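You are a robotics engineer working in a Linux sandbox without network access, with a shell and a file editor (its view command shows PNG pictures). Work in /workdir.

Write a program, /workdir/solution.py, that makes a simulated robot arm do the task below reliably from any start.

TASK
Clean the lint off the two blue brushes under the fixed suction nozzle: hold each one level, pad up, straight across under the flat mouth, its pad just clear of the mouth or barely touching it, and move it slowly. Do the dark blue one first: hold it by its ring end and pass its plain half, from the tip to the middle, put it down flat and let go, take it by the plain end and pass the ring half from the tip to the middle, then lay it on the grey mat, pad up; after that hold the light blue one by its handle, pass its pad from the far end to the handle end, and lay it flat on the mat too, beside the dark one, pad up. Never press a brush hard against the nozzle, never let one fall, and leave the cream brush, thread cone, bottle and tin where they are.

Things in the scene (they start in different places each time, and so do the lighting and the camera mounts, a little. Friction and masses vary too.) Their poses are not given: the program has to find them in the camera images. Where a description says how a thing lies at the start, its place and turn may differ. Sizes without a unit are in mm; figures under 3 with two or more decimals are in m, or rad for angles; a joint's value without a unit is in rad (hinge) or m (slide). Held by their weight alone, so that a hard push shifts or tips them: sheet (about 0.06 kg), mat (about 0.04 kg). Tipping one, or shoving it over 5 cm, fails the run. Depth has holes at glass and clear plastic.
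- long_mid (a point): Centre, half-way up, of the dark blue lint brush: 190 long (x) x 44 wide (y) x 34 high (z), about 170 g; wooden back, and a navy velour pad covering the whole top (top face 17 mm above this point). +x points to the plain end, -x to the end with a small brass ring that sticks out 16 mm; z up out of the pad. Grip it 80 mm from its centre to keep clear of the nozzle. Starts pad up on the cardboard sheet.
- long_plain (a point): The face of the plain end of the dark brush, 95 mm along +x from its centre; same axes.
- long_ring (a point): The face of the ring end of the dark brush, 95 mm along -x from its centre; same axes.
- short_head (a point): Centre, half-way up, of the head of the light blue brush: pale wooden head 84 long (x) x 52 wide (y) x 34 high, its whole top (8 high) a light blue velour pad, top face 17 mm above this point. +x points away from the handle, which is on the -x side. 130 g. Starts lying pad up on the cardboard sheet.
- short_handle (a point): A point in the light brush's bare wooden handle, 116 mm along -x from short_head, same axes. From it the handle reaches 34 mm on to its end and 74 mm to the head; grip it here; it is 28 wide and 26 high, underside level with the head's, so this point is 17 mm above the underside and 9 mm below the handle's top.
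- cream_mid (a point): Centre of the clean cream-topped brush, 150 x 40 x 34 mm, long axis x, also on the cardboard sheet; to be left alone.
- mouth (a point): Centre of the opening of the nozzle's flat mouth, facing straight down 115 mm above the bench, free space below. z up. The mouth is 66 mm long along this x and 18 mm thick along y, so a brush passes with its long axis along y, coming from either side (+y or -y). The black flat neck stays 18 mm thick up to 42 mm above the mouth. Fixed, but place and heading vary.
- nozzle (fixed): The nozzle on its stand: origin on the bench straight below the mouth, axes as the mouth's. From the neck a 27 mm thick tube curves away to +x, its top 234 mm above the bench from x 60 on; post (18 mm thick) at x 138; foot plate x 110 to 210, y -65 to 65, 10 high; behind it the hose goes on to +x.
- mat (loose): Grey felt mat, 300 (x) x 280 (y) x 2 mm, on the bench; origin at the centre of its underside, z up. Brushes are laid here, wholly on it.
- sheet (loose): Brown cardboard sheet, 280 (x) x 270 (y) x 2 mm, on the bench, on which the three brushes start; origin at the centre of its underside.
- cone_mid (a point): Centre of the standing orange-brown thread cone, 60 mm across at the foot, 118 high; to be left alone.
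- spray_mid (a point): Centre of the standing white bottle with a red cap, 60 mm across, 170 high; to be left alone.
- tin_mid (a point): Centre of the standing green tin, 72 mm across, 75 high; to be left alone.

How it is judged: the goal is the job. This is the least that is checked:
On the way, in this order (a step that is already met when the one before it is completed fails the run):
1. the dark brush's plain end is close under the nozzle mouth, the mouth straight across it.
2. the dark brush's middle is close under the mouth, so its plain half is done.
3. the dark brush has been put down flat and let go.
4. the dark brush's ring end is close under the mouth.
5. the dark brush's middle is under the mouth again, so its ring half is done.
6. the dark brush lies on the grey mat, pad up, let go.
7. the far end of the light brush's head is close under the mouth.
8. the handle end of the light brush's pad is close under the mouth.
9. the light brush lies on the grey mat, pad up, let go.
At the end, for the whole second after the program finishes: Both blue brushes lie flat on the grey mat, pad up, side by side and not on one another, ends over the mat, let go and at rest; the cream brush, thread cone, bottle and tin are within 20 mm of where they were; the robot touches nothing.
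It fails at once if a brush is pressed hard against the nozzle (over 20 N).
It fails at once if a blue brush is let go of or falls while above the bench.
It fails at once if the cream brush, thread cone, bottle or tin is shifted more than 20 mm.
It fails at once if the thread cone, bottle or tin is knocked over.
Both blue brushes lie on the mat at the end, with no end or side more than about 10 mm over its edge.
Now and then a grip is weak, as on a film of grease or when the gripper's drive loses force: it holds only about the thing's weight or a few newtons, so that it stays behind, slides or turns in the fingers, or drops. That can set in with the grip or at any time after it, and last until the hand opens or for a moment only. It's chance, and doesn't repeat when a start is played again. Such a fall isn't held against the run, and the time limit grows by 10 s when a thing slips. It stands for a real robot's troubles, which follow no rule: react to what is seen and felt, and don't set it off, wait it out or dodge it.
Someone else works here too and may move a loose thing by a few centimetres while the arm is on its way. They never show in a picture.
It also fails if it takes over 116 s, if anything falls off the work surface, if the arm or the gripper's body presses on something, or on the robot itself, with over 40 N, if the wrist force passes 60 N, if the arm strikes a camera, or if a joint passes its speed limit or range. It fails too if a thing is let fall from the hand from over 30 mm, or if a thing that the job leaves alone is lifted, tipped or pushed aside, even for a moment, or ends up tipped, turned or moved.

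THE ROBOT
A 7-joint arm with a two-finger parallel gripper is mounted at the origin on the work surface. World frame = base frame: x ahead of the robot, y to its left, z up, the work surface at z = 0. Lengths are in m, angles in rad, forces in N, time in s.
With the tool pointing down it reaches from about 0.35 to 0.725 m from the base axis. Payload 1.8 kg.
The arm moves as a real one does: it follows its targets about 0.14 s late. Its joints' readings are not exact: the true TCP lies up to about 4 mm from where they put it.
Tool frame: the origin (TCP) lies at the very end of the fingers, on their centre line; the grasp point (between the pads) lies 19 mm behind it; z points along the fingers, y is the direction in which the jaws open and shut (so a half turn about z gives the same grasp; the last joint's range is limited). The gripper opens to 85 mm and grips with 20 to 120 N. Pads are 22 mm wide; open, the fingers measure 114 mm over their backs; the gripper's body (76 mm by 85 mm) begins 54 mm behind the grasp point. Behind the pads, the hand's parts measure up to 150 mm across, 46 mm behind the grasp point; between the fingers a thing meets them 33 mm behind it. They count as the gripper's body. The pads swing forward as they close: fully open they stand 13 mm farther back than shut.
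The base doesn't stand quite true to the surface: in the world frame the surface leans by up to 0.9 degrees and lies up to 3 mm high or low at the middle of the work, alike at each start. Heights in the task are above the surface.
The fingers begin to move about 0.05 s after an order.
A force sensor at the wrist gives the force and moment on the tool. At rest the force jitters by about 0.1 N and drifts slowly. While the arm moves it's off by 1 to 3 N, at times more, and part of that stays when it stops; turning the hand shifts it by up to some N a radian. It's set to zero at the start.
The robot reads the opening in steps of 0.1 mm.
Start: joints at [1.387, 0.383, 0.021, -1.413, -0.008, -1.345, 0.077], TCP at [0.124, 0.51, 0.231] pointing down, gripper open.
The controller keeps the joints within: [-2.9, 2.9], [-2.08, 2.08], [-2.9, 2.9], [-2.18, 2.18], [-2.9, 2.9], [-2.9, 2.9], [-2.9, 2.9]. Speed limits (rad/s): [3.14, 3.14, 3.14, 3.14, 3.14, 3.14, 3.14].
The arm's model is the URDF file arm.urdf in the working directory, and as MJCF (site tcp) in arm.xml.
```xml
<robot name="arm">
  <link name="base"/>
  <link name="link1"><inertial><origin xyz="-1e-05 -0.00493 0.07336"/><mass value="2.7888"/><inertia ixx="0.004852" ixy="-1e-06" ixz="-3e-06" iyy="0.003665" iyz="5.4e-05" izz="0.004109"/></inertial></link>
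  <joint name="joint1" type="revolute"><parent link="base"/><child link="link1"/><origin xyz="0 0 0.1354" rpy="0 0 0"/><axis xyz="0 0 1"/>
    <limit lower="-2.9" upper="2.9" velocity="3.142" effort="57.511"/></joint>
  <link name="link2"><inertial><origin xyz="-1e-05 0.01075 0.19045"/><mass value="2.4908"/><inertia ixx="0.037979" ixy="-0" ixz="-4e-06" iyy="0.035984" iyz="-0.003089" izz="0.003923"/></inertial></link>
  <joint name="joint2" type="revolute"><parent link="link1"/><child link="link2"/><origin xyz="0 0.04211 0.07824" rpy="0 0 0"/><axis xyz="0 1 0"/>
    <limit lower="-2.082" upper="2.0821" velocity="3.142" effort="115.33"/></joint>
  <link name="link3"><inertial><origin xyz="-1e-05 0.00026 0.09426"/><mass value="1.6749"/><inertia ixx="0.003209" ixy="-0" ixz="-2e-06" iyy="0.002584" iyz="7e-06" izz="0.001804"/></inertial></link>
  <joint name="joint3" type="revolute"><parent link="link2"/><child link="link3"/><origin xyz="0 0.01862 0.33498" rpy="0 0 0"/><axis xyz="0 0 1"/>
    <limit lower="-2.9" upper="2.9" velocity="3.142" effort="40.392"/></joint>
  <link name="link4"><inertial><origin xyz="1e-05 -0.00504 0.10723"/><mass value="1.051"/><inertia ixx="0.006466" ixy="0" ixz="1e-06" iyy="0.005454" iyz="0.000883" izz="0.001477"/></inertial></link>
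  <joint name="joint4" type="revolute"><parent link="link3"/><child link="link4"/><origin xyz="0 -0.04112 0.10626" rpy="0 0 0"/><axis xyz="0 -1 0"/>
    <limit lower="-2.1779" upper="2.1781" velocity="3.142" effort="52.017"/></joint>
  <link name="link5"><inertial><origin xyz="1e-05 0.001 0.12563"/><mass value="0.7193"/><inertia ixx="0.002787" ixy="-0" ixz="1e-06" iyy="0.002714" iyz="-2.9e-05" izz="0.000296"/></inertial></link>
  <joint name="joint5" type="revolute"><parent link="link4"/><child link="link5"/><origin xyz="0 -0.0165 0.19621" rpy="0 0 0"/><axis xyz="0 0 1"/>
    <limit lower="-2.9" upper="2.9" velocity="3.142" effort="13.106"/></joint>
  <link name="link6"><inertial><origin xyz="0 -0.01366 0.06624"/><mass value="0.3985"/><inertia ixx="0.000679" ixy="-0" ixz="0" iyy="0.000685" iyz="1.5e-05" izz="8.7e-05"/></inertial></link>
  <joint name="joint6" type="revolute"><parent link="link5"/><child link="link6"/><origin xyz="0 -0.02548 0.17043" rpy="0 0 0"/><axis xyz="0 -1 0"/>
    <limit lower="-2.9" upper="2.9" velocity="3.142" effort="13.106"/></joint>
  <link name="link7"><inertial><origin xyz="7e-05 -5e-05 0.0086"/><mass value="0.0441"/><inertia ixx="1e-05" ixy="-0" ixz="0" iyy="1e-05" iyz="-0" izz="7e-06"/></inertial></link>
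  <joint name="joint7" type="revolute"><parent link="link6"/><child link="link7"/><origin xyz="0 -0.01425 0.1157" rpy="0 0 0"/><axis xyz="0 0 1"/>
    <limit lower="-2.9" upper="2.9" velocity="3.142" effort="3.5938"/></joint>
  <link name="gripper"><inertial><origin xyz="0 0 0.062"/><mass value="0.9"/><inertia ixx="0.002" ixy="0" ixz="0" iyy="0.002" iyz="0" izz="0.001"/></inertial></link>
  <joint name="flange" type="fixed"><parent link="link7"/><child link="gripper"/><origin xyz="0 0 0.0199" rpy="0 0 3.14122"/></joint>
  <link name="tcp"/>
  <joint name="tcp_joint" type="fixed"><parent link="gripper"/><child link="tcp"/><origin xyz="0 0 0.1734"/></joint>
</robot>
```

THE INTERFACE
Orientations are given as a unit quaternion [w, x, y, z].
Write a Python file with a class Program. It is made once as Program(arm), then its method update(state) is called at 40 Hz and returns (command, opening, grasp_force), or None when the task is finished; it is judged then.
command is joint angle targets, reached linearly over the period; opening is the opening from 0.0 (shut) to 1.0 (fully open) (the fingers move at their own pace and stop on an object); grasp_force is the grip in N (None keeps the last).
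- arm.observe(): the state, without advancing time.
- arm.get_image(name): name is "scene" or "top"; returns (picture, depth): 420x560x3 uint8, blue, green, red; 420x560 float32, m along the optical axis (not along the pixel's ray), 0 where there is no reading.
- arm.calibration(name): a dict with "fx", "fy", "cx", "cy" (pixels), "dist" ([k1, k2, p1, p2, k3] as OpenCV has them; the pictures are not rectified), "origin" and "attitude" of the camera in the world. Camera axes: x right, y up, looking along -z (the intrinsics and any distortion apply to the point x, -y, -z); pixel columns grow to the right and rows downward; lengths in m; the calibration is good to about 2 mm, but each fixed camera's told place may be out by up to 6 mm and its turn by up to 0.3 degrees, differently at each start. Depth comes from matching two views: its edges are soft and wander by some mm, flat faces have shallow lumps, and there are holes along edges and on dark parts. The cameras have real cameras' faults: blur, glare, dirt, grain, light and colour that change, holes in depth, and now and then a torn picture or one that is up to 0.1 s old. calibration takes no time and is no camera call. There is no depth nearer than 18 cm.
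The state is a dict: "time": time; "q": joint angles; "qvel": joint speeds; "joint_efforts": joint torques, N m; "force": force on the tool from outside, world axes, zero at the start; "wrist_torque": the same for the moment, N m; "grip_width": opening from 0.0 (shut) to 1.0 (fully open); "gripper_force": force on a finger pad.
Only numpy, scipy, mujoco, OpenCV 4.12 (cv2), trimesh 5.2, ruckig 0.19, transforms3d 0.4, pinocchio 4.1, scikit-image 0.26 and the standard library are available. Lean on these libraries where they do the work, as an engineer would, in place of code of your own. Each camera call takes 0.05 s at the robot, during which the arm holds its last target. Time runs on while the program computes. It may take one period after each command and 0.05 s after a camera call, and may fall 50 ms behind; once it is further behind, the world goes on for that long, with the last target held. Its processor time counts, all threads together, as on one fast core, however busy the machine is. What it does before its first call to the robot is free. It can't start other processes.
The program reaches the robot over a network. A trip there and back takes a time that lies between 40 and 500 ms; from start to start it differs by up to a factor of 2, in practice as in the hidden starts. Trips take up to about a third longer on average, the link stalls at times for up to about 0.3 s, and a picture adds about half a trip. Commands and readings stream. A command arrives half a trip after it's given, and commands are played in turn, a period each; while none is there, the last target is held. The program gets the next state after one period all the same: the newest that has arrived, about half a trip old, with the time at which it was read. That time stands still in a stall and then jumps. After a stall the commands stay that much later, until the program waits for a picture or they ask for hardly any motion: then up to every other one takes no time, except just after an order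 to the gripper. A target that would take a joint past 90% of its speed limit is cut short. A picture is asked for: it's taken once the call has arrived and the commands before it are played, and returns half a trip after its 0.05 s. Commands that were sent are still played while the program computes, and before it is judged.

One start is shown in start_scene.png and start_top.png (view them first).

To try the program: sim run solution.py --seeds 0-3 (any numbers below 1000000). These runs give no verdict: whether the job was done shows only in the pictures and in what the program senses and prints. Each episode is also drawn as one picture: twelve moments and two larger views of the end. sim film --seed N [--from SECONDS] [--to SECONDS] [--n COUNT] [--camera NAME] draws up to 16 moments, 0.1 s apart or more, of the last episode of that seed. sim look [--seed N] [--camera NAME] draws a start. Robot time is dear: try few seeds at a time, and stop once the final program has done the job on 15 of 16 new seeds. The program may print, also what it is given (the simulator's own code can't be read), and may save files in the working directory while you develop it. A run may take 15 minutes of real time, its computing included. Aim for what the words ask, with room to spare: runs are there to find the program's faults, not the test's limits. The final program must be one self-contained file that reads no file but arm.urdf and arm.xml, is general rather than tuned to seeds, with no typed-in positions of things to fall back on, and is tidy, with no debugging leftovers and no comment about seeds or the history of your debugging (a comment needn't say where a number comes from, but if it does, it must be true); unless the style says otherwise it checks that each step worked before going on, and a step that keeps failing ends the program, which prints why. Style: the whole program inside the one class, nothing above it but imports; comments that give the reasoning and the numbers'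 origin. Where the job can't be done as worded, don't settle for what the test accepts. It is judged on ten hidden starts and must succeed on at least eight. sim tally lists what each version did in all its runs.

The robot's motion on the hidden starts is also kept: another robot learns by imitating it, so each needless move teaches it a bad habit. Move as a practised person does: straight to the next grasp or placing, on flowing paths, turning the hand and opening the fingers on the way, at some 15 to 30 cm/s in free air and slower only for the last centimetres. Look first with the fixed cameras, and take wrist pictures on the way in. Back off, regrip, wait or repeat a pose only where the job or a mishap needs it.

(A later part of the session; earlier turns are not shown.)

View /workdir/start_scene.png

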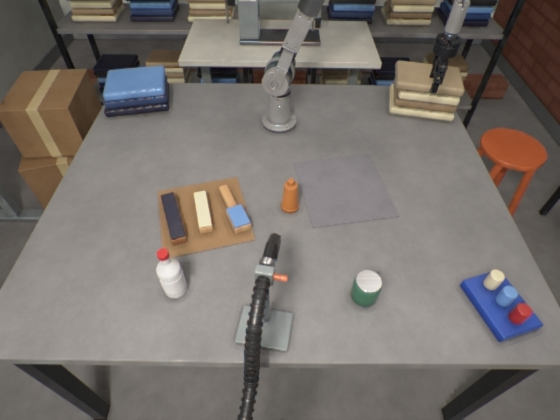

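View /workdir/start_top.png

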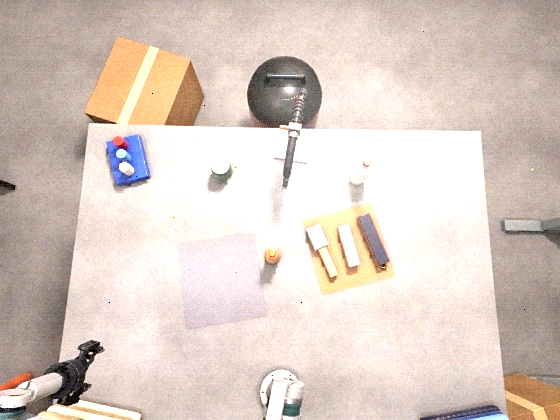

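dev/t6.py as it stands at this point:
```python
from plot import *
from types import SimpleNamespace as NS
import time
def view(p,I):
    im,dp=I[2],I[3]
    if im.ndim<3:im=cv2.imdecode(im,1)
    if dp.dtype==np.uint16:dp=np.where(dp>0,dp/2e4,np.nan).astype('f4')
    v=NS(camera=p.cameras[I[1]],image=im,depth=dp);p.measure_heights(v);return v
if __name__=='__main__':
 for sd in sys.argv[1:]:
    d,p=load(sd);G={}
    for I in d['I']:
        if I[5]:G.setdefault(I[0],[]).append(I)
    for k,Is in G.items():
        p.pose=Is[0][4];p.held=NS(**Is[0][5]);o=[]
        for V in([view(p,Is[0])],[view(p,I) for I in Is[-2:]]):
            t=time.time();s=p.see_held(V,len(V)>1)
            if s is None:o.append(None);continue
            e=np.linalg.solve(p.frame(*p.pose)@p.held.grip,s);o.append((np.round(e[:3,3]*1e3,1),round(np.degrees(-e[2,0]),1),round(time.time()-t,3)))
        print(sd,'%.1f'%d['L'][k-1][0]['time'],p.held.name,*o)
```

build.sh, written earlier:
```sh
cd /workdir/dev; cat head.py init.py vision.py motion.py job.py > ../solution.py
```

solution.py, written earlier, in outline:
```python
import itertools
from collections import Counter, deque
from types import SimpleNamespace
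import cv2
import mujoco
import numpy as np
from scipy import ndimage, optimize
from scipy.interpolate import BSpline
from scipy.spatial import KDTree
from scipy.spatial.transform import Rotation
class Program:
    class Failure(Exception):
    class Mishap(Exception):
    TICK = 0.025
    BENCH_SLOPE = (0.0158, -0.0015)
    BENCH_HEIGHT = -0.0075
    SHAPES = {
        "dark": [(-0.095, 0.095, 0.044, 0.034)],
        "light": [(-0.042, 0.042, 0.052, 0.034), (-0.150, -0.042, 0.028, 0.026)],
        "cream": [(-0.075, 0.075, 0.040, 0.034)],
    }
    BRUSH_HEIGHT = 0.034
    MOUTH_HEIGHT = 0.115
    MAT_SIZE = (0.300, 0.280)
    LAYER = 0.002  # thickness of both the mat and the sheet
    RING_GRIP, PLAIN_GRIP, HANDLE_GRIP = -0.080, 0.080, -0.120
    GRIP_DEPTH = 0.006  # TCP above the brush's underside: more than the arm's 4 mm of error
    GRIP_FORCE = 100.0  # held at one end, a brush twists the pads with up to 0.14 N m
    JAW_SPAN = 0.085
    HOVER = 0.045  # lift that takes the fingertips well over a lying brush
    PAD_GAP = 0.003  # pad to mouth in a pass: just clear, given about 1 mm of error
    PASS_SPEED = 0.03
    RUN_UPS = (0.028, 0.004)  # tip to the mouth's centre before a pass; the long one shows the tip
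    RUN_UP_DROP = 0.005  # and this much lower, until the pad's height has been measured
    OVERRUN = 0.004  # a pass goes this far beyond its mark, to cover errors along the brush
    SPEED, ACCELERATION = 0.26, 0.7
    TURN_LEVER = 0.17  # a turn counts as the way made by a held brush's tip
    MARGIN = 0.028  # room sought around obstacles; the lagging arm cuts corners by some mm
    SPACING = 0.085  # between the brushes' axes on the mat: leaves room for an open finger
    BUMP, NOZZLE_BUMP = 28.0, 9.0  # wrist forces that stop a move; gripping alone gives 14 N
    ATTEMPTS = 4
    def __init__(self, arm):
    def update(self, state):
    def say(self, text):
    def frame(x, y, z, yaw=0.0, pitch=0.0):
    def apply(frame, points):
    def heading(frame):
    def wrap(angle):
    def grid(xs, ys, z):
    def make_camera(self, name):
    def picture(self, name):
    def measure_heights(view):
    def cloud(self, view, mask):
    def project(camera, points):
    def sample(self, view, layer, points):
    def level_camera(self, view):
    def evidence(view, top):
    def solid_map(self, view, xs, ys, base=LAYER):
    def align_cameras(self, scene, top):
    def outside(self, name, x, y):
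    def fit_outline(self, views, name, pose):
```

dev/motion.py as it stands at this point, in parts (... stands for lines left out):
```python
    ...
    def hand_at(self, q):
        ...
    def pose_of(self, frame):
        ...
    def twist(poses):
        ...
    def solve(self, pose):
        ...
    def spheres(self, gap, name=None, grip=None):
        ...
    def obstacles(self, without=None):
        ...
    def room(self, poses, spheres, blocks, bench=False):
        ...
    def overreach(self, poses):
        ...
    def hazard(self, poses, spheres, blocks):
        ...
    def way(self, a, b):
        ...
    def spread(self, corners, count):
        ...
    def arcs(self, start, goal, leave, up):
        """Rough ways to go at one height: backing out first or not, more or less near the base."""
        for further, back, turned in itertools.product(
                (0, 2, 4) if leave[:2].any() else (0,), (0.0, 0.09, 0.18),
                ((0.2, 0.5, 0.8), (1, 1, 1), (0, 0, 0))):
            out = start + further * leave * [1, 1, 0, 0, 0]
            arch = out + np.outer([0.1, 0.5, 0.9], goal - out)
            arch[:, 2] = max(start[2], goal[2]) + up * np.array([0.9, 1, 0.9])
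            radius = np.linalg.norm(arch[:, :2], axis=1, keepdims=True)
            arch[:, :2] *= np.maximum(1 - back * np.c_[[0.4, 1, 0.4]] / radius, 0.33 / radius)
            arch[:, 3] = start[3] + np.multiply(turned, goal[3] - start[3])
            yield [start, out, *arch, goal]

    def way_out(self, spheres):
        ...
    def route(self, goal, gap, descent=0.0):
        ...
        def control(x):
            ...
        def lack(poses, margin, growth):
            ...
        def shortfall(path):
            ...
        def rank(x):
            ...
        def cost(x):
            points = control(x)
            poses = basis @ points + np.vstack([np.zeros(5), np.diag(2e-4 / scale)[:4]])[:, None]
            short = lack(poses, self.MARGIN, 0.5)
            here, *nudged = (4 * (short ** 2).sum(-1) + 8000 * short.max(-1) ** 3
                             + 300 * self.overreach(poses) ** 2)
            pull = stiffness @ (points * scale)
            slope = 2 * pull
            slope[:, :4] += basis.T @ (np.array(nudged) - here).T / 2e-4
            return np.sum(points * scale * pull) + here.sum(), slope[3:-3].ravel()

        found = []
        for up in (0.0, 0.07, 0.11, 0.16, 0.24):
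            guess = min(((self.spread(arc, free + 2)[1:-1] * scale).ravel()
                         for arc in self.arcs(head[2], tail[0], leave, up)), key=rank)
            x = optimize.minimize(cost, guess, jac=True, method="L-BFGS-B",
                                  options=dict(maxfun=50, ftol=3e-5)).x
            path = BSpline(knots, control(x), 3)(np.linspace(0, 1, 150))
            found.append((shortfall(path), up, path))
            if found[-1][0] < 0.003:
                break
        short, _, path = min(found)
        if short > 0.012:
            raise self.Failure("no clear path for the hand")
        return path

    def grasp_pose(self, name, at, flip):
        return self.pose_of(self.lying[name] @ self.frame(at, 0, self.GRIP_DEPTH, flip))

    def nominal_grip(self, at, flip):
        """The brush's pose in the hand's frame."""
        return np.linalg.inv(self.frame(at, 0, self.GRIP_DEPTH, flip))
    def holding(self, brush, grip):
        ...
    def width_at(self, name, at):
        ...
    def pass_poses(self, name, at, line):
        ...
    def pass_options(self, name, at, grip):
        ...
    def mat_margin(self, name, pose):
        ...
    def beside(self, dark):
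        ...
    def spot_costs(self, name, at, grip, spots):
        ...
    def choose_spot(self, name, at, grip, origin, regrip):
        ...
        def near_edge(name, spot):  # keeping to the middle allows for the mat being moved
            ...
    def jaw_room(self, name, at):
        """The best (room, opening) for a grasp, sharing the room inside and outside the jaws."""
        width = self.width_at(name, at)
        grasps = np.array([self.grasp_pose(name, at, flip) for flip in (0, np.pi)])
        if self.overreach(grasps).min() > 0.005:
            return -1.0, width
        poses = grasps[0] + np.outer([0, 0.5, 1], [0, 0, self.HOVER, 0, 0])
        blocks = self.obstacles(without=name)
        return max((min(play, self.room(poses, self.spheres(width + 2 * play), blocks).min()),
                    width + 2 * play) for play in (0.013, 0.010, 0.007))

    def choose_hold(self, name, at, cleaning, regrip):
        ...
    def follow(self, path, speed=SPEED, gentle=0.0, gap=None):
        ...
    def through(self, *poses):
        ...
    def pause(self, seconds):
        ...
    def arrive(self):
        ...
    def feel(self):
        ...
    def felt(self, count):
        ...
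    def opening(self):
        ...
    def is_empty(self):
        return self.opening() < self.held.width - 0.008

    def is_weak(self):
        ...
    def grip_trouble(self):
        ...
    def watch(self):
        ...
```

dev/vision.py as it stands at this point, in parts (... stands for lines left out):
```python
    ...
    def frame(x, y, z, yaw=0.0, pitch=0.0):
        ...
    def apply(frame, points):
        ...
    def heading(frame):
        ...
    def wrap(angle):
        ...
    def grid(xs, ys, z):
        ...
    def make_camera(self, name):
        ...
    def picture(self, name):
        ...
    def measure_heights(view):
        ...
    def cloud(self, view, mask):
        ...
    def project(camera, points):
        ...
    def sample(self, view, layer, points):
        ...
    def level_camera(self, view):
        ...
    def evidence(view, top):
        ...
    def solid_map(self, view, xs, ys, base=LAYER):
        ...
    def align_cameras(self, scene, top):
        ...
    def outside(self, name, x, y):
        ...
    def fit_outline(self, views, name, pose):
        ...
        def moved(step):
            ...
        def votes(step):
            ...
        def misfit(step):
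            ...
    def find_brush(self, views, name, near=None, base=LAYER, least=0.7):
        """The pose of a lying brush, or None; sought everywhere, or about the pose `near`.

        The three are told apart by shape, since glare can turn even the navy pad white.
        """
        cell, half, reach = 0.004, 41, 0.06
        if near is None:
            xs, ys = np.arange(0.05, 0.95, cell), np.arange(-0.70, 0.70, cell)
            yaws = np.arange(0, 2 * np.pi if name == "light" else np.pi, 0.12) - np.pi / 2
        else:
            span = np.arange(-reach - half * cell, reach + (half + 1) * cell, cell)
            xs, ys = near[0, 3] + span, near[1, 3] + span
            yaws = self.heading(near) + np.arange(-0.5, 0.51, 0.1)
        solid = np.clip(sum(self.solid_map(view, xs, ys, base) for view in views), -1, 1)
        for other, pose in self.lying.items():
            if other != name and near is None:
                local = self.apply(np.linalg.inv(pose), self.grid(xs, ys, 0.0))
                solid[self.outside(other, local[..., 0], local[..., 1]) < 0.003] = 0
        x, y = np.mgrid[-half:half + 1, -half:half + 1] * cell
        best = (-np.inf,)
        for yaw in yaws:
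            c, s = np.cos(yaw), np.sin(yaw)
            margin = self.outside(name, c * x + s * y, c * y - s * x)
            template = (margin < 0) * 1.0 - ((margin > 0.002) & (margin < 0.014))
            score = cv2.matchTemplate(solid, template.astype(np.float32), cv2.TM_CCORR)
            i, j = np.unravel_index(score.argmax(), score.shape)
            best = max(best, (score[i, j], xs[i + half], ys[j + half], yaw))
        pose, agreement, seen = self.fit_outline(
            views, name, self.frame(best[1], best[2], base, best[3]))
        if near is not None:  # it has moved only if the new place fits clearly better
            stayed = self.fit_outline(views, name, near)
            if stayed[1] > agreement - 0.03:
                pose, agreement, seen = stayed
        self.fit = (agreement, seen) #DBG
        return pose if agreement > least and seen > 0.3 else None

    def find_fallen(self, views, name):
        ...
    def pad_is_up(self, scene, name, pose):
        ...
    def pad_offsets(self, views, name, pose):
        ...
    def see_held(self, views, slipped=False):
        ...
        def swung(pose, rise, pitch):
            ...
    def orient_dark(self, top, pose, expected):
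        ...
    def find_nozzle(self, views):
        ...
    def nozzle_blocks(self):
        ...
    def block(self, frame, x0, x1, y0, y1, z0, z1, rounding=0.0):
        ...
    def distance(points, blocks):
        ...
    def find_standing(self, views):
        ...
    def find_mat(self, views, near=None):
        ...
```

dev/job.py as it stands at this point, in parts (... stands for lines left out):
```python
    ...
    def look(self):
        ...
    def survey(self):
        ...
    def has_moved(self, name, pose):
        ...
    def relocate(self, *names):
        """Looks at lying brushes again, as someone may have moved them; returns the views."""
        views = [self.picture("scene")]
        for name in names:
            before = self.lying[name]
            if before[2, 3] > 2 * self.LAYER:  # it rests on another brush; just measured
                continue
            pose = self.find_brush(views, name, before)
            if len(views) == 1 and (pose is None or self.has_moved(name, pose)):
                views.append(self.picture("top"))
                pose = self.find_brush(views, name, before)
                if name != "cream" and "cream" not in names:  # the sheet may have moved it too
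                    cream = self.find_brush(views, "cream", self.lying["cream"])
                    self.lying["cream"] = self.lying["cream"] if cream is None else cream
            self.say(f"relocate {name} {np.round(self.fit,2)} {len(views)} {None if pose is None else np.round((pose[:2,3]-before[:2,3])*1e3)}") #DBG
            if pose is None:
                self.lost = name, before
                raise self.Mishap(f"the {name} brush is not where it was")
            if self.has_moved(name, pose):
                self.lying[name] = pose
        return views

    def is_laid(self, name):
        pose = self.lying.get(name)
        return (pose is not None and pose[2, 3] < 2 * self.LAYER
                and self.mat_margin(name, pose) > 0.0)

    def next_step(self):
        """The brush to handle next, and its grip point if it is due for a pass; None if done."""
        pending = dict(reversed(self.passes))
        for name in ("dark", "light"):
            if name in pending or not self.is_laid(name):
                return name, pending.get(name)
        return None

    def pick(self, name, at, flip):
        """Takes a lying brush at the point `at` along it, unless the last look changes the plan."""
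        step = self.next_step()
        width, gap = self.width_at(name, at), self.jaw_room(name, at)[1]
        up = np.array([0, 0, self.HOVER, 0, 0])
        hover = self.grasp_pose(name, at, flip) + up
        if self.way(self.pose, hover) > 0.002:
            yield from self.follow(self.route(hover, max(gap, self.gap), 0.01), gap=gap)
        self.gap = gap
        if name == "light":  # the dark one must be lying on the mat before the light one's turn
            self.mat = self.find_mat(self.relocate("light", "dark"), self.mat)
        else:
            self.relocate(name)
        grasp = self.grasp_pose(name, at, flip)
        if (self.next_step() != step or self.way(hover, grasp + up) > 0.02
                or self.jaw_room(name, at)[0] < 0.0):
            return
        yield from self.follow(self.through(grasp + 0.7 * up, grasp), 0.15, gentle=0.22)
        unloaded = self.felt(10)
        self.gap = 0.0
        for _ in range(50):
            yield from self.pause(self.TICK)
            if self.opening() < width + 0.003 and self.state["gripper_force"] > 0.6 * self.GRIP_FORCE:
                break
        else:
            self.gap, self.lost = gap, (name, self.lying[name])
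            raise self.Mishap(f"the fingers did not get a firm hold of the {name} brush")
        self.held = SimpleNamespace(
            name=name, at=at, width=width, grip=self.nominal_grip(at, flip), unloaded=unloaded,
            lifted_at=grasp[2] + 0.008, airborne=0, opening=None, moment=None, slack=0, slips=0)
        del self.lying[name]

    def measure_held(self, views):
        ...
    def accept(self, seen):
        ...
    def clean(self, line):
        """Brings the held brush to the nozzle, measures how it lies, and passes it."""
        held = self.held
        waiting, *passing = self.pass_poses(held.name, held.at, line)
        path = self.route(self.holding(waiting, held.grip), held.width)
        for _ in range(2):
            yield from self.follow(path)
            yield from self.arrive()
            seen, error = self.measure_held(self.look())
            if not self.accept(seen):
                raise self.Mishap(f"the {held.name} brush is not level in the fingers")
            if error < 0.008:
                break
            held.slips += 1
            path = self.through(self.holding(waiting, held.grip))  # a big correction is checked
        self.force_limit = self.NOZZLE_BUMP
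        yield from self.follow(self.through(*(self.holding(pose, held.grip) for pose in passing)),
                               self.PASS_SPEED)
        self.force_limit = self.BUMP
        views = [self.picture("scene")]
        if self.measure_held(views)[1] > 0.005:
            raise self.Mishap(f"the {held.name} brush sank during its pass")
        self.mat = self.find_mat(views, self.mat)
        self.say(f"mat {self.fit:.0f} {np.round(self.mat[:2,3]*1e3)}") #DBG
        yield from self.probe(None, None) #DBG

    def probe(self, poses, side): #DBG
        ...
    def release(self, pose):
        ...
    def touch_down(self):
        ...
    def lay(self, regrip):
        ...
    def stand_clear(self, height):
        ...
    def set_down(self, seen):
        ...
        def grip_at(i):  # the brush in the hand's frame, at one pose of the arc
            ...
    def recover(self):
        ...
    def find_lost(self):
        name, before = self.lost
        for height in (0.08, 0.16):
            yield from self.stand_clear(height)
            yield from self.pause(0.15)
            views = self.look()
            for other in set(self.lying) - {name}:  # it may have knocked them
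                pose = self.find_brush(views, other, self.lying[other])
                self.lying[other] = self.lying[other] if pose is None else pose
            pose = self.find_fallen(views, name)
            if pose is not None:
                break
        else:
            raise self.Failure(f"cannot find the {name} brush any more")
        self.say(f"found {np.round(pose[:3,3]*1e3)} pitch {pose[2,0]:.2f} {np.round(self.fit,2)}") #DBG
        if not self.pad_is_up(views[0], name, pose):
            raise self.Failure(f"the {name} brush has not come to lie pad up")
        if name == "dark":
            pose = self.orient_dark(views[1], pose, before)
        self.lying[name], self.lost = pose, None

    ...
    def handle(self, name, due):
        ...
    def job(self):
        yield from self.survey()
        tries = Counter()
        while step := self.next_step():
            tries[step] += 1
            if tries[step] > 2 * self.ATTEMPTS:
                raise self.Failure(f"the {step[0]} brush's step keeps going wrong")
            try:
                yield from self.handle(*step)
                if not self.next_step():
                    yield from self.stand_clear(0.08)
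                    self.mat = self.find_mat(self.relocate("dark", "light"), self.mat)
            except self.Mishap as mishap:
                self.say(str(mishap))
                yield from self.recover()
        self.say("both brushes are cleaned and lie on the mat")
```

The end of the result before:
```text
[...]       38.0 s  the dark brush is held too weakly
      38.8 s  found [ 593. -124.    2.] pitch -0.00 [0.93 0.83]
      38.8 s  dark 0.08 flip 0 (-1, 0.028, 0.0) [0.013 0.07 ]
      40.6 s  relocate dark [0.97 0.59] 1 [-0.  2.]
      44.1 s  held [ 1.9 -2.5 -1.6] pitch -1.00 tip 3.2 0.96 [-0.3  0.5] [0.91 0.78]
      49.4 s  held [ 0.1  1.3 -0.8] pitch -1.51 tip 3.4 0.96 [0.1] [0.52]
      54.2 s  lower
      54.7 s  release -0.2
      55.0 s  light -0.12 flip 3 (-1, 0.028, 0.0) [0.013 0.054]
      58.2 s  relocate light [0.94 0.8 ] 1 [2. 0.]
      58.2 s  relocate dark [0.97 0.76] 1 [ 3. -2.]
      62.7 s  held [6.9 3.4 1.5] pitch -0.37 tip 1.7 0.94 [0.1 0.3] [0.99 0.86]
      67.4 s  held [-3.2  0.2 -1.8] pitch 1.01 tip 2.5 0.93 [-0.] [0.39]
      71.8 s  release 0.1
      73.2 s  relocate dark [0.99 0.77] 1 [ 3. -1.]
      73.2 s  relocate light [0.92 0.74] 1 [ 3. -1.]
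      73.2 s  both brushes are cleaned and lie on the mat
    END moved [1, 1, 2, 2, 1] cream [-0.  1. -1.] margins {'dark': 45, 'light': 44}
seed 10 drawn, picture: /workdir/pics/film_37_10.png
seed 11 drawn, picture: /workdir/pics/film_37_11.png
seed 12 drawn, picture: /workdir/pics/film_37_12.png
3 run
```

```bash
cd /workdir; sim film --seed 11 --from 15.2 --to 23 --n 16; python dev/plot.py 11 14 24; cd dev; cat > t11.py <<'E'
from t6 import *
d,p=load(sys.argv[1]);R=[]
for I in d['I']:
    if float(sys.argv[2])<d['L'][I[0]-1][0]['time']<float(sys.argv[3]):
        v=view(p,I);u,w=np.int32(p.project(v.camera,I[4][:3]));u=np.clip(u,90,470);w=np.clip(w,70,350);R.append(cv2.resize(v.image[w-70:w+70,u-90:u+90],None,fx=2.6,fy=2.6,interpolation=2))
cv2.imwrite('/tmp/p2.png',np.hstack(R[:4]))
E
python t11.py 11 15 25
```

View /workdir/pics/part_0_11.png

View /tmp/p2.png

```text
picture: /workdir/pics/part_1_11.png
```

```text
The path /workdir/pics/part_0_11.png does not exist. Please provide a valid path.
```

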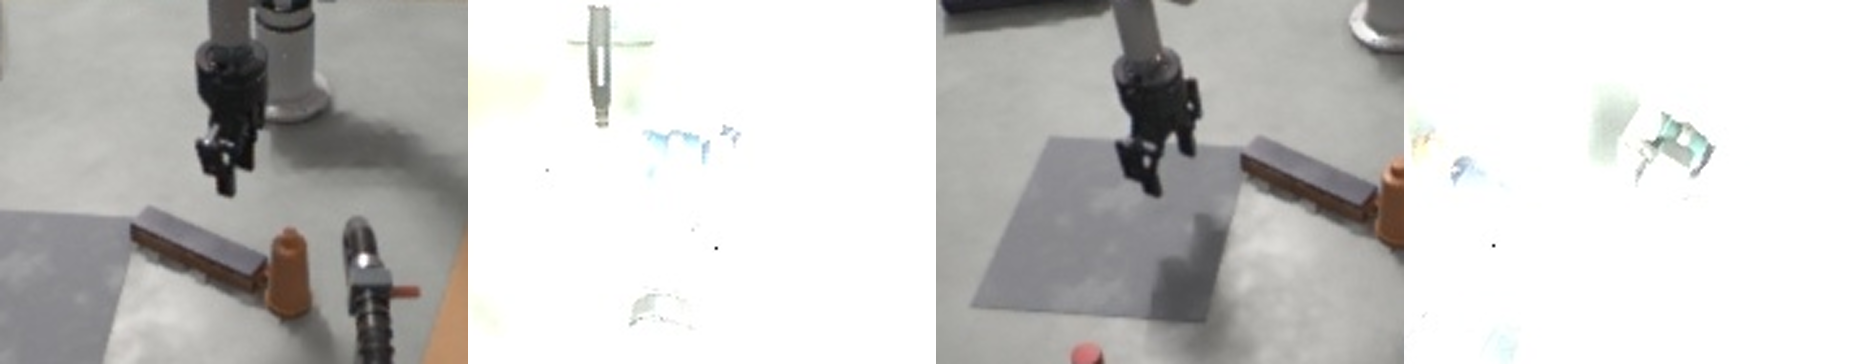

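View /workdir/pics/part_1_11.png

View /tmp/p.png

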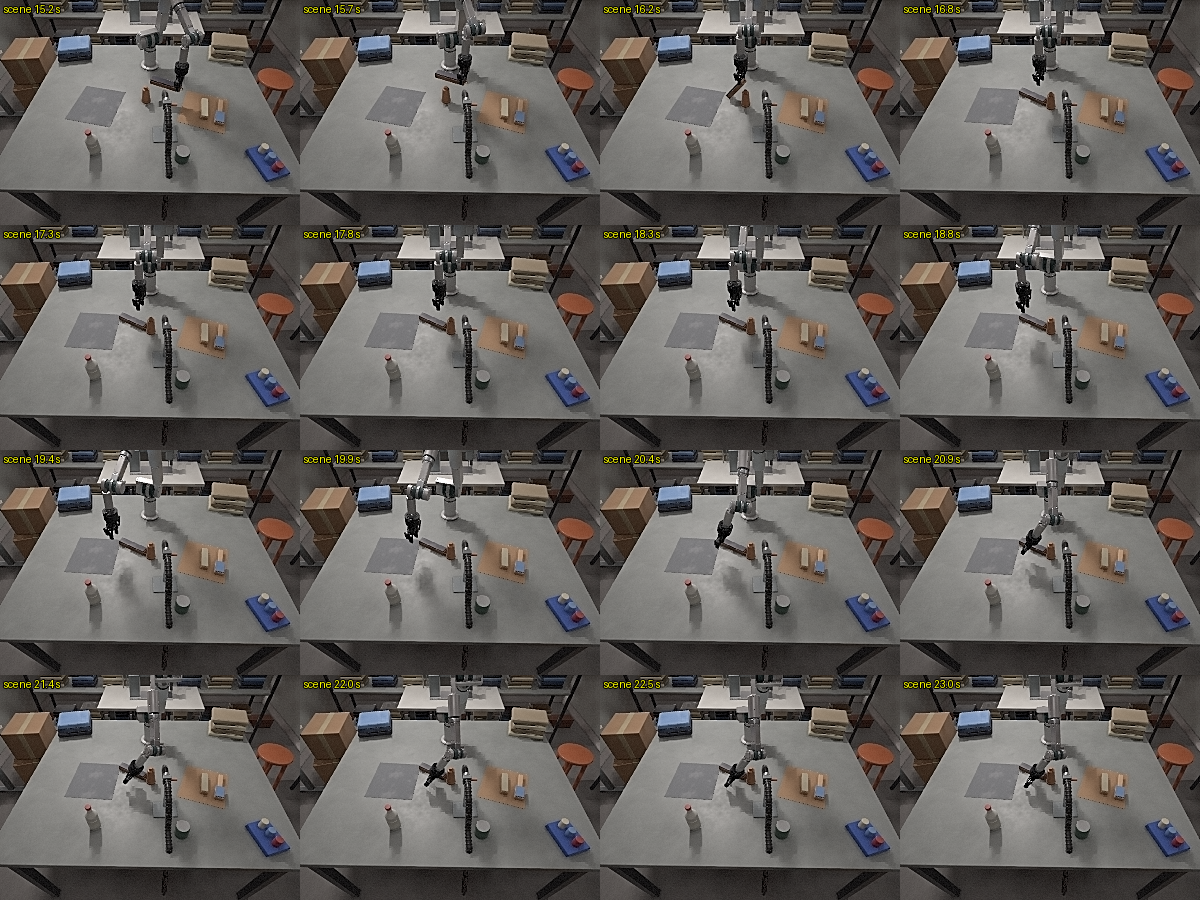

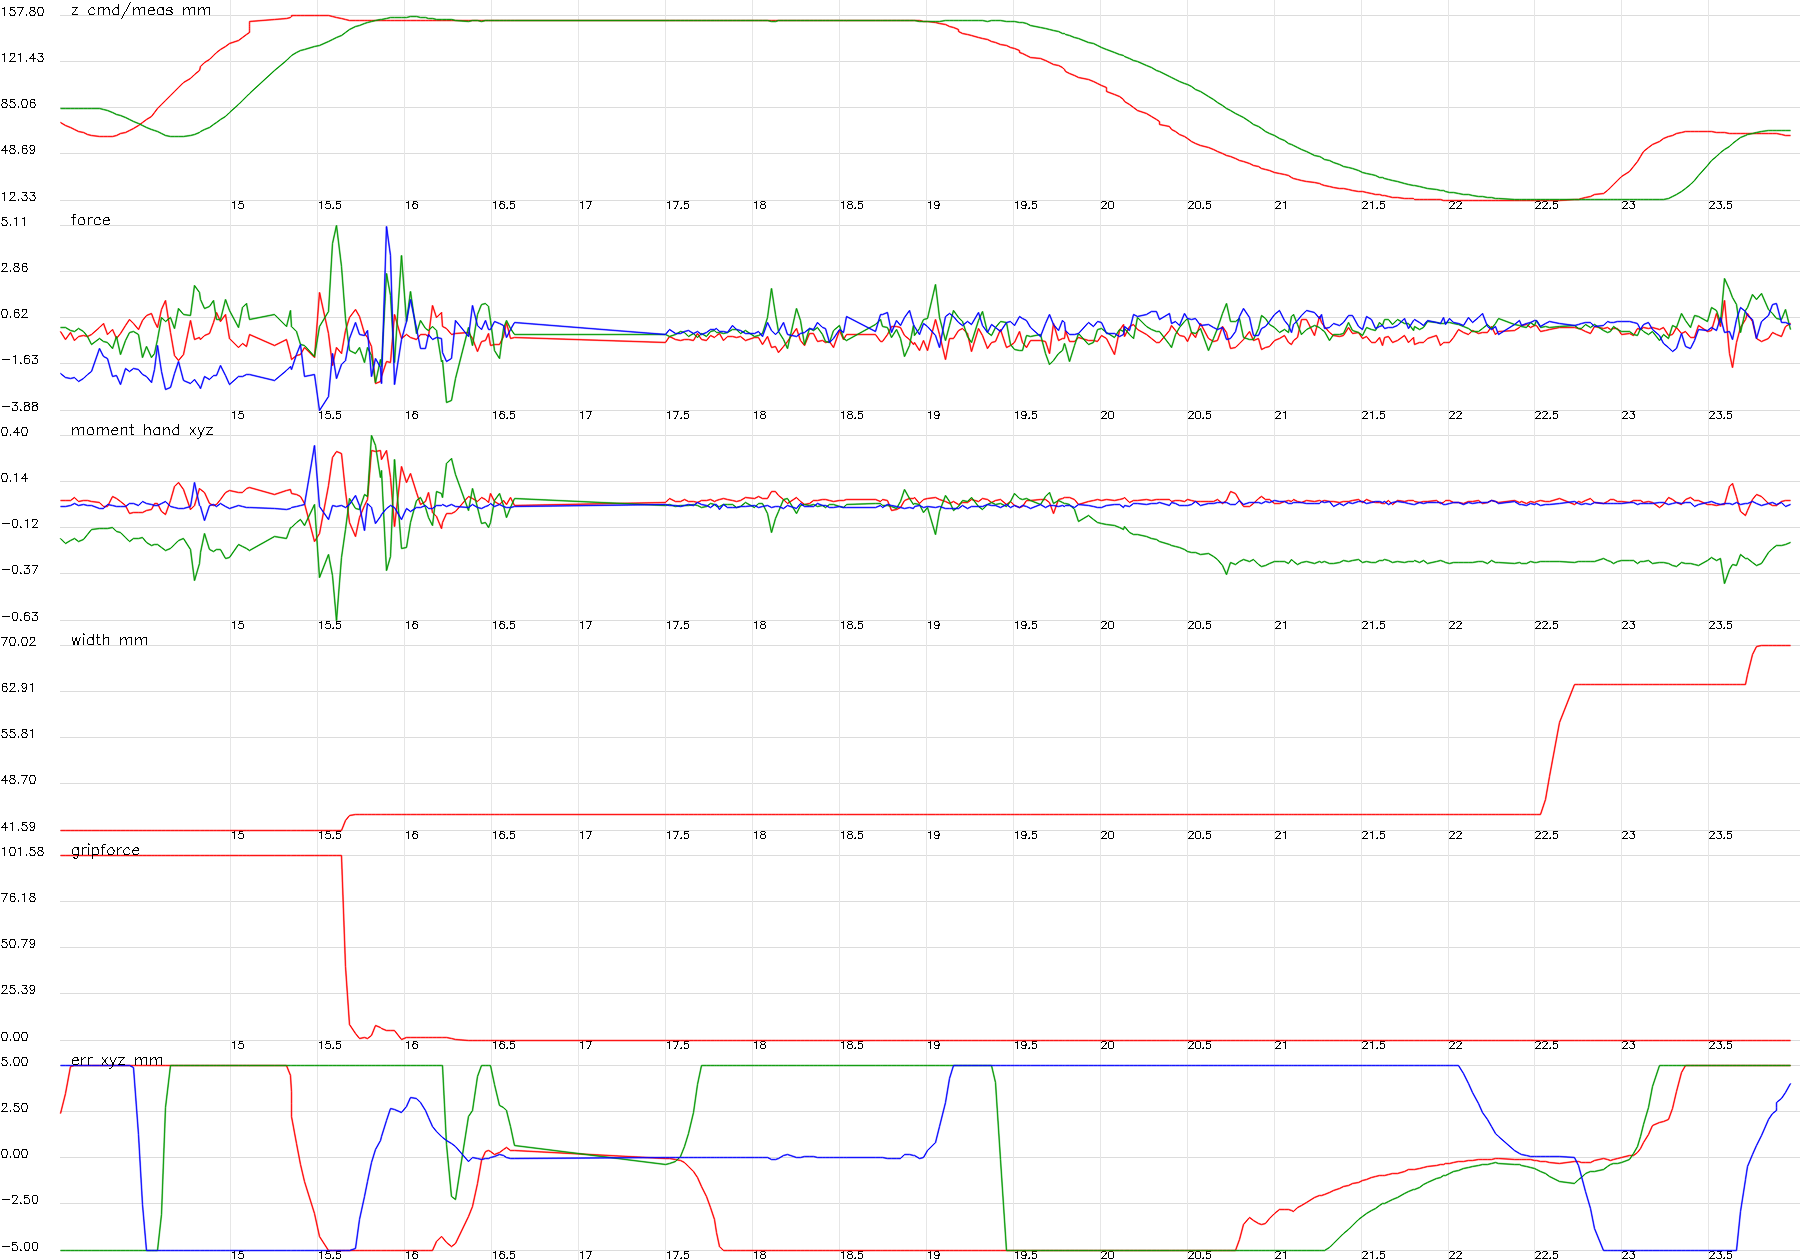

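```bash
cd /workdir/dev; python - <<'E'
s=open('motion.py').read()
s=s.replace("return self.opening() < self.held.width - 0.008","return self.opening() < self.held.width - 0.008 or self.state[\"gripper_force\"] < 0.3")
s=s.replace("if self.overreach(grasps).min() > 0.005:","if self.overreach(grasps).min() > 0.009:")
open('motion.py','w').write(s)
s=open('vision.py').read()
s=s.replace('''            if stayed[1] > agreement - 0.03:
                pose, agreement, seen = stayed
''','''            self.fit = stayed[1:] #DBG
            if stayed[1] > max(agreement - 0.03, least) and stayed[2] > 0.12:
                return stayed[0]
''')
open('vision.py','w').write(s)
s=open('job.py').read()
a=s.index("    def is_laid(");b=s.index("    def next_step(")
s=s[:a]+'''    def track_mat(self, views):
        """Follows the mat if someone has moved it, and with it any brush that lies there."""
        mat = self.find_mat(views, self.mat)
        if mat is not self.mat:
            self.refit(views, [name for name, pose in self.lying.items()
                               if self.mat_margin(name, pose) > -0.05])
            self.mat = mat

    def refit(self, views, names):
        """Updates those of the named brushes that can be seen."""
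        for name in names:
            pose = self.find_brush(views, name, self.lying[name])
            if pose is not None and self.has_moved(name, pose):
                self.lying[name] = pose

    def is_laid(self, name):
        """Flat and wholly on the mat; the dark one with room beside it, the light one there."""
        pose = self.lying.get(name)
        if pose is None or pose[2, 3] > 2 * self.LAYER or self.mat_margin(name, pose) < 0.005:
            return False
        places = self.beside(self.lying["dark"])
        if name == "dark":
            return max(self.mat_margin("light", place) for place in places) > 0.008
        return any(np.linalg.norm(place[:2, 3] - pose[:2, 3]) < 0.04
                   and place[:2, 0] @ pose[:2, 0] > np.cos(0.2) for place in places)

'''+s[b:]
s=s.replace('self.mat = self.find_mat(self.relocate("light", "dark"), self.mat)','self.track_mat(self.relocate("light", "dark"))').replace('self.mat = self.find_mat(self.relocate("dark", "light"), self.mat)','self.track_mat(self.relocate("dark", "light"))').replace("        self.mat = self.find_mat(views, self.mat)\n","        self.track_mat(views)\n")
s=s.replace('''                if name != "cream" and "cream" not in names:  # the sheet may have moved it too
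                    cream = self.find_brush(views, "cream", self.lying["cream"])
                    self.lying["cream"] = self.lying["cream"] if cream is None else cream
''','''                self.refit(views, set(self.lying) - set(names))  # they may have moved with it
''').replace('''            for other in set(self.lying) - {name}:  # it may have knocked them
                pose = self.find_brush(views, other, self.lying[other])
                self.lying[other] = self.lying[other] if pose is None else pose
''','''            self.refit(views, set(self.lying) - {name})  # it may have knocked them
''').replace("{self.fit:.0f} ","")
open('job.py','w').write(s)
E
sh build.sh; cat > t12.py <<'E'
import sys,os,time,pickle,numpy as np,cv2
os.chdir('/workdir');sys.path.insert(0,'.');cv2.setNumThreads(1)
from solution import Program
D=pickle.load(open('data/s0.pkl','rb'))
class Arm:
    def calibration(s,n):return D['cal'][n]
class P(Program):
    def relocate(s,*n):pass
    def track_mat(s,v):pass
    def picture(s,n):pass
    def measure_held(s,v):return s.frame(*s.pose)@s.held.grip,0
    def watch(s):pass
    def say(s,t):s.last=t
    def survey(s):
        U=s.rng.uniform
        while 1:
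            sd=s.rng.choice([-1,1]);sh=s.frame(U(.43,.57),sd*U(.18,.37),.002,U(-.4,.4));s.mat=s.frame(U(.39,.58),-sd*U(.18,.38),0,U(-.3,.3))
            s.nozzle=s.frame(U(.47,.69),U(-.09,.11),0,U(-.28,.28));o=s.rng.permutation(3)-1
            s.lying={n:sh@s.frame(U(-.02,.02),k*.088+U(-.004,.004),0,U(-.08,.08))@s.frame(.054*(n=='light'),0,0) for n,k in zip(s.SHAPES,o)}
            k=s.rng.choice([-1,1]);C=[(U(.31,.44),U(-.06,.06)),(U(.71,.8),k*U(.1,.42)),(U(.71,.8),-k*U(.1,.42))]
            B=[s.block(s.frame(*c,0),0,0,0,0,0,h+.002,r+.004) for c,r,h in((C[0],.03,.05),(C[0],.024,.118),(C[1],.03,.17),(C[2],.036,.075))]
            N=s.nozzle_blocks();flat=[s.block(sh,-.14,.14,-.135,.135,0,.01),s.block(s.mat,-.15,.15,-.14,.14,0,.01)]
            if s.distance(np.c_[C,np.zeros(3)+.005],flat+N).min()<.04:continue
            foot=s.apply(s.nozzle,[[x,y,.005] for x in(.11,.21) for y in(-.065,0,.065)])
            if s.distance(foot,flat).min()<.005:continue
            line=s.apply(s.nozzle,[[0,y,.07] for y in np.linspace(-.2,.2,21)])
            if s.distance(line,B).min()<.028:continue
            s.fixed=N+B;return
        yield
    def solve(s,pose):
        super().solve(pose);h=s.held
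        s.n+=1
        if s.n%3==0:
            sp=s.spheres(h.width,h.name,h.grip) if h else s.spheres(s.gap or .044)
            s.mn=min(s.mn,s.room([pose],sp,s.fixed[7:]).min());s.err=max(s.err,np.linalg.norm(s.hand_at(s.q)[:3,3]-s.pose[:3]))
            if s.force_limit==s.BUMP and not(h and s.room([pose],sp,s.fixed[:1]).min()<.02 and pose[2]<.09):s.mz=min(s.mz,s.room([pose],sp,s.fixed[:7]).min())
            if h:s.zm=max(s.zm,pose[2])
for sd in range(int(sys.argv[1]),int(sys.argv[2])):
    p=P(Arm());p.rng=np.random.default_rng(sd);p.n=0;p.mn=p.mz=1;p.err=p.zm=0;st=dict(D['st'])
    while 1:
        c=p.update(st)
        if c is None:break
        st.update(q=c[0],time=st['time']+.025,grip_width=c[1] or (.028 if p.next_step()[0]=='light' else .044)/.085,gripper_force=0 if c[1] else 100)
    print(sd,'T %.0f stand %.0f noz %.0f err %.1f zmax %.0f'%(st['time'],p.mn*1e3,p.mz*1e3,p.err*1e3,p.zm*1e3),'' if 'both' in p.last else 'FAIL '+p.last,'<<' if min(p.mn,p.mz)<.008 or p.err>.002 else '')
E
for i in 0 1 2 3; do OMP_NUM_THREADS=1 python t12.py $((i*40)) $((i*40+40)) > /tmp/r$i.txt 2>&1 & done; wait; cat /tmp/r?.txt | grep -E 'FAIL|<<|Giving|Error'; cat /tmp/r?.txt | awk '/^[0-9]/{print int($11/25)*25}' | sort -n | uniq -c;  cat /tmp/r?.txt | awk '/^[0-9]/{print $3}' | sort -n | tail -4
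```

```text
Giving up: no clear path for the hand
4 T 10 stand 25 noz 21 err 0.0 zmax 84 FAIL passed the dark brush, held -80 mm from its pad's middle 
Giving up: no clear path for the hand
20 T 10 stand 60 noz 21 err 0.0 zmax 84 FAIL passed the dark brush, held -80 mm from its pad's middle 
Giving up: no clear path for the hand
24 T 12 stand 29 noz 21 err 0.0 zmax 84 FAIL passed the dark brush, held -80 mm from its pad's middle 
49 T 41 stand 7 noz 21 err 0.0 zmax 146  <<
Giving up: no clear path for the hand
54 T 11 stand 28 noz 21 err 0.0 zmax 84 FAIL passed the dark brush, held -80 mm from its pad's middle 
Giving up: no clear path for the hand
75 T 12 stand 23 noz 21 err 0.0 zmax 84 FAIL passed the dark brush, held -80 mm from its pad's middle 
Giving up: no clear path for the hand
86 T 10 stand 23 noz 21 err 0.0 zmax 84 FAIL passed the dark brush, held -80 mm from its pad's middle 
Giving up: no clear path for the hand
92 T 11 stand 13 noz 21 err 0.0 zmax 84 FAIL passed the dark brush, held -80 mm from its pad's middle 
102 T 41 stand 5 noz 5 err 0.0 zmax 210  <<
Giving up: no clear path for the hand
112 T 25 stand 17 noz 21 err 0.0 zmax 166 FAIL passed the dark brush, held +80 mm from its pad's middle 
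140 T 40 stand 7 noz 21 err 0.0 zmax 216  <<
Giving up: no clear path for the hand
149 T 12 stand 39 noz 21 err 0.0 zmax 84 FAIL passed the dark brush, held -80 mm from its pad's middle 
    101 75
      9 100
     11 125
     17 150
     13 175
      8 200
      1 275
43
45
45
45
```

```bash
cd /workdir/dev; python - <<'E'
s=open('motion.py').read()
s=s.replace('''        if short > 0.012:
''','''        if short > 0.012:
            p = min(found)[2]; l = lack(p, 0.018, 0.2); i, j = np.unravel_index(l.argmax(), l.shape) #DBG
            print(np.round(start, 2), np.round(goal, 2), ends, np.round([f[0] for f in found], 3), "lack", l.max(), i, spheres[j], np.round(p[i], 2), "over", self.overreach(p).max(), self.overreach(p).argmax(), "noz", self.nozzle[:2, 3], "cone", blocks[7][:2]) #DBG
''')
open('motion.py','w').write(s)
E
sh build.sh; for s in 4 20 24 54 75 86 92 112 149; do OMP_NUM_THREADS=1 python t12.py $s $((s+1)) | head -1 | sed 's/np.float64//g'; done
```

```text
[0.51 0.16 0.08 1.6  0.  ] [ 0.56 -0.16  0.01  1.75  0.  ] [1.0000039e-03 1.8626451e-09] [0.046 0.028 0.027 0.028 0.028] lack 0.026901218491602395 22 [-0.13533333  0.005       0.011       0.019     ] [0.47 0.15 0.11 1.55 0.  ] over 0.0 0 noz [0.50839612 0.08432705] cone [(0.43256447828679173), (0.019878890035890412)]
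[ 0.53  0.08  0.08 -1.63  0.  ] [ 0.55 -0.23  0.01 -1.51  0.  ] [1.0000039e-03 1.8626451e-09] [0.018 0.016 0.017 0.015 0.021] lack 0.014789540916028174 29 [ 0.08  -0.005  0.011  0.019] [ 0.47  0.09  0.12 -1.72  0.  ] over 0.0 0 noz [0.52177296 0.00633443] cone [(0.4100273254068692), (0.010302408054422285)]
[ 0.5  -0.02  0.08  1.75  0.  ] [ 0.45  0.2   0.01  1.8  -0.  ] [1.0000039e-03 1.8626451e-09] [0.014 0.015 0.014 0.022 0.022] lack 0.013698370348915702 27 [0.02466667 0.005      0.011      0.019     ] [ 0.45 -0.03  0.12  1.92  0.  ] over 0.0 0 noz [0.4890147  0.05849505] cone [(0.3935381101116999), (-0.007291092880285413)]
[ 0.52  0.02  0.08  1.81 -0.  ] [ 0.48  0.2   0.01  1.67 -0.  ] [1.0000039e-03 1.8626451e-09] [0.048 0.015 0.015 0.027 0.022] lack 0.014582046496458907 26 [0.05233333 0.005      0.011      0.019     ] [ 0.46  0.01  0.12  1.93 -0.  ] over 0.0 0 noz [0.4982858 0.0952741] cone [(0.39863134070383904), (0.03916424837295908)]
[ 0.49 -0.1   0.08  1.68  0.  ] [0.5  0.24 0.01 1.41 0.  ] [1.0000039e-03 1.8626451e-09] [0.046 0.025 0.026 0.027 0.027] lack 0.025371105212569536 28 [0.08  0.005 0.011 0.019] [ 0.44 -0.09  0.11  1.68  0.  ] over 0.0 0 noz [ 0.47978169 -0.02108184] cone [(0.4022887200284534), (-0.0077614367725076586)]
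[ 0.51  0.07  0.08 -1.66 -0.  ] [ 0.51 -0.24  0.01 -1.3  -0.  ] [1.0000039e-03 1.8626451e-09] [0.035 0.021 0.019 0.019 0.024] lack 0.01858154621659138 32 [ 0.05233333 -0.005       0.011       0.019     ] [ 0.47  0.1   0.12 -1.84 -0.  ] over 0.0 0 noz [ 0.49895764 -0.00918984] cone [(0.40957554575955213), (0.04347437971871254)]
[ 0.46 -0.04  0.08  1.31 -0.  ] [0.44 0.26 0.01 1.29 0.  ] [1.0000039e-03 1.8626451e-09] [0.04  0.031 0.03  0.032 0.031] lack 0.029607526379615473 23 [0.10766666 0.005      0.011      0.019     ] [ 0.43 -0.05  0.11  1.38 -0.  ] over 0.0 0 noz [0.4706018  0.03736275] cone [(0.4141593043397561), (0.05907043294258417)]
[ 0.49  0.13  0.08  1.44 -0.  ] [ 0.46 -0.21  0.01  1.51 -0.  ] [1.0000039e-03 1.8626451e-09] [0.077 0.029 0.028 0.031 0.028] lack 0.028465590700297246 24 [-0.163  0.005  0.011  0.019] [ 0.46  0.15  0.11  1.36 -0.  ] over 0.0 0 noz [0.47470436 0.05390922] cone [(0.4029345912158496), (0.004369020796215317)]
[ 0.5  -0.07  0.08  1.71  0.  ] [ 0.47  0.27  0.01  1.47 -0.  ] [1.0000039e-03 1.8626451e-09] [0.047 0.024 0.022 0.023 0.023] lack 0.022423611891405654 26 [0.08  0.005 0.011 0.019] [ 0.45 -0.07  0.12  1.74  0.  ] over 0.0 0 noz [0.49289512 0.00456721] cone [(0.398957042467004), (0.017695055811518826)]
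```

```bash
cd /workdir/dev; python - <<'E'
s=open('motion.py').read()
s=s.replace("(0, 2, 4) if leave[:2].any()","(0, 3, 6, 9) if leave[:2].any()").replace("np.outer([0.1, 0.5, 0.9], goal - out)","np.outer([0.0 if further else 0.1, 0.5, 0.9], goal - out)").replace("np.c_[[0.4, 1, 0.4]]","np.c_[[0.2, 1, 0.4]]")
s=s.replace('''            path = BSpline(knots, control(x), 3)(np.linspace(0, 1, 150))
            found.append((shortfall(path), up, path))
            if found[-1][0] < 0.003:
                break
''','''            for points in (guess, x):  # the rough arc is kept in case pulling makes it tighter
                path = BSpline(knots, control(points), 3)(np.linspace(0, 1, 150))
                found.append((shortfall(path) + 0.003 * (points is guess), len(found), path))
            if found[-1][0] < 0.003:
                break
''')
open('motion.py','w').write(s)
E
sh build.sh; for i in 0 1 2 3; do OMP_NUM_THREADS=1 python t12.py $((i*70)) $((i*70+70)) > /tmp/r$i.txt 2>&1 & done; wait; cat /tmp/r?.txt | grep -E 'FAIL|<<|lack|Error' | sed 's/np.float64//g'; cat /tmp/r?.txt | awk '/^[0-9]/{print int($11/25)*25}' | sort -n | uniq -c;  cat /tmp/r?.txt | awk '/^[0-9]/{print $3}' | sort -n | tail -4
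```

```text
49 T 41 stand 7 noz 20 err 0.0 zmax 155  <<
140 T 40 stand 7 noz 21 err 0.0 zmax 216  <<
221 T 44 stand 8 noz 21 err 0.0 zmax 158  <<
    163 75
     16 100
     29 125
     45 150
     13 175
     12 200
      2 275
45
45
46
46
```

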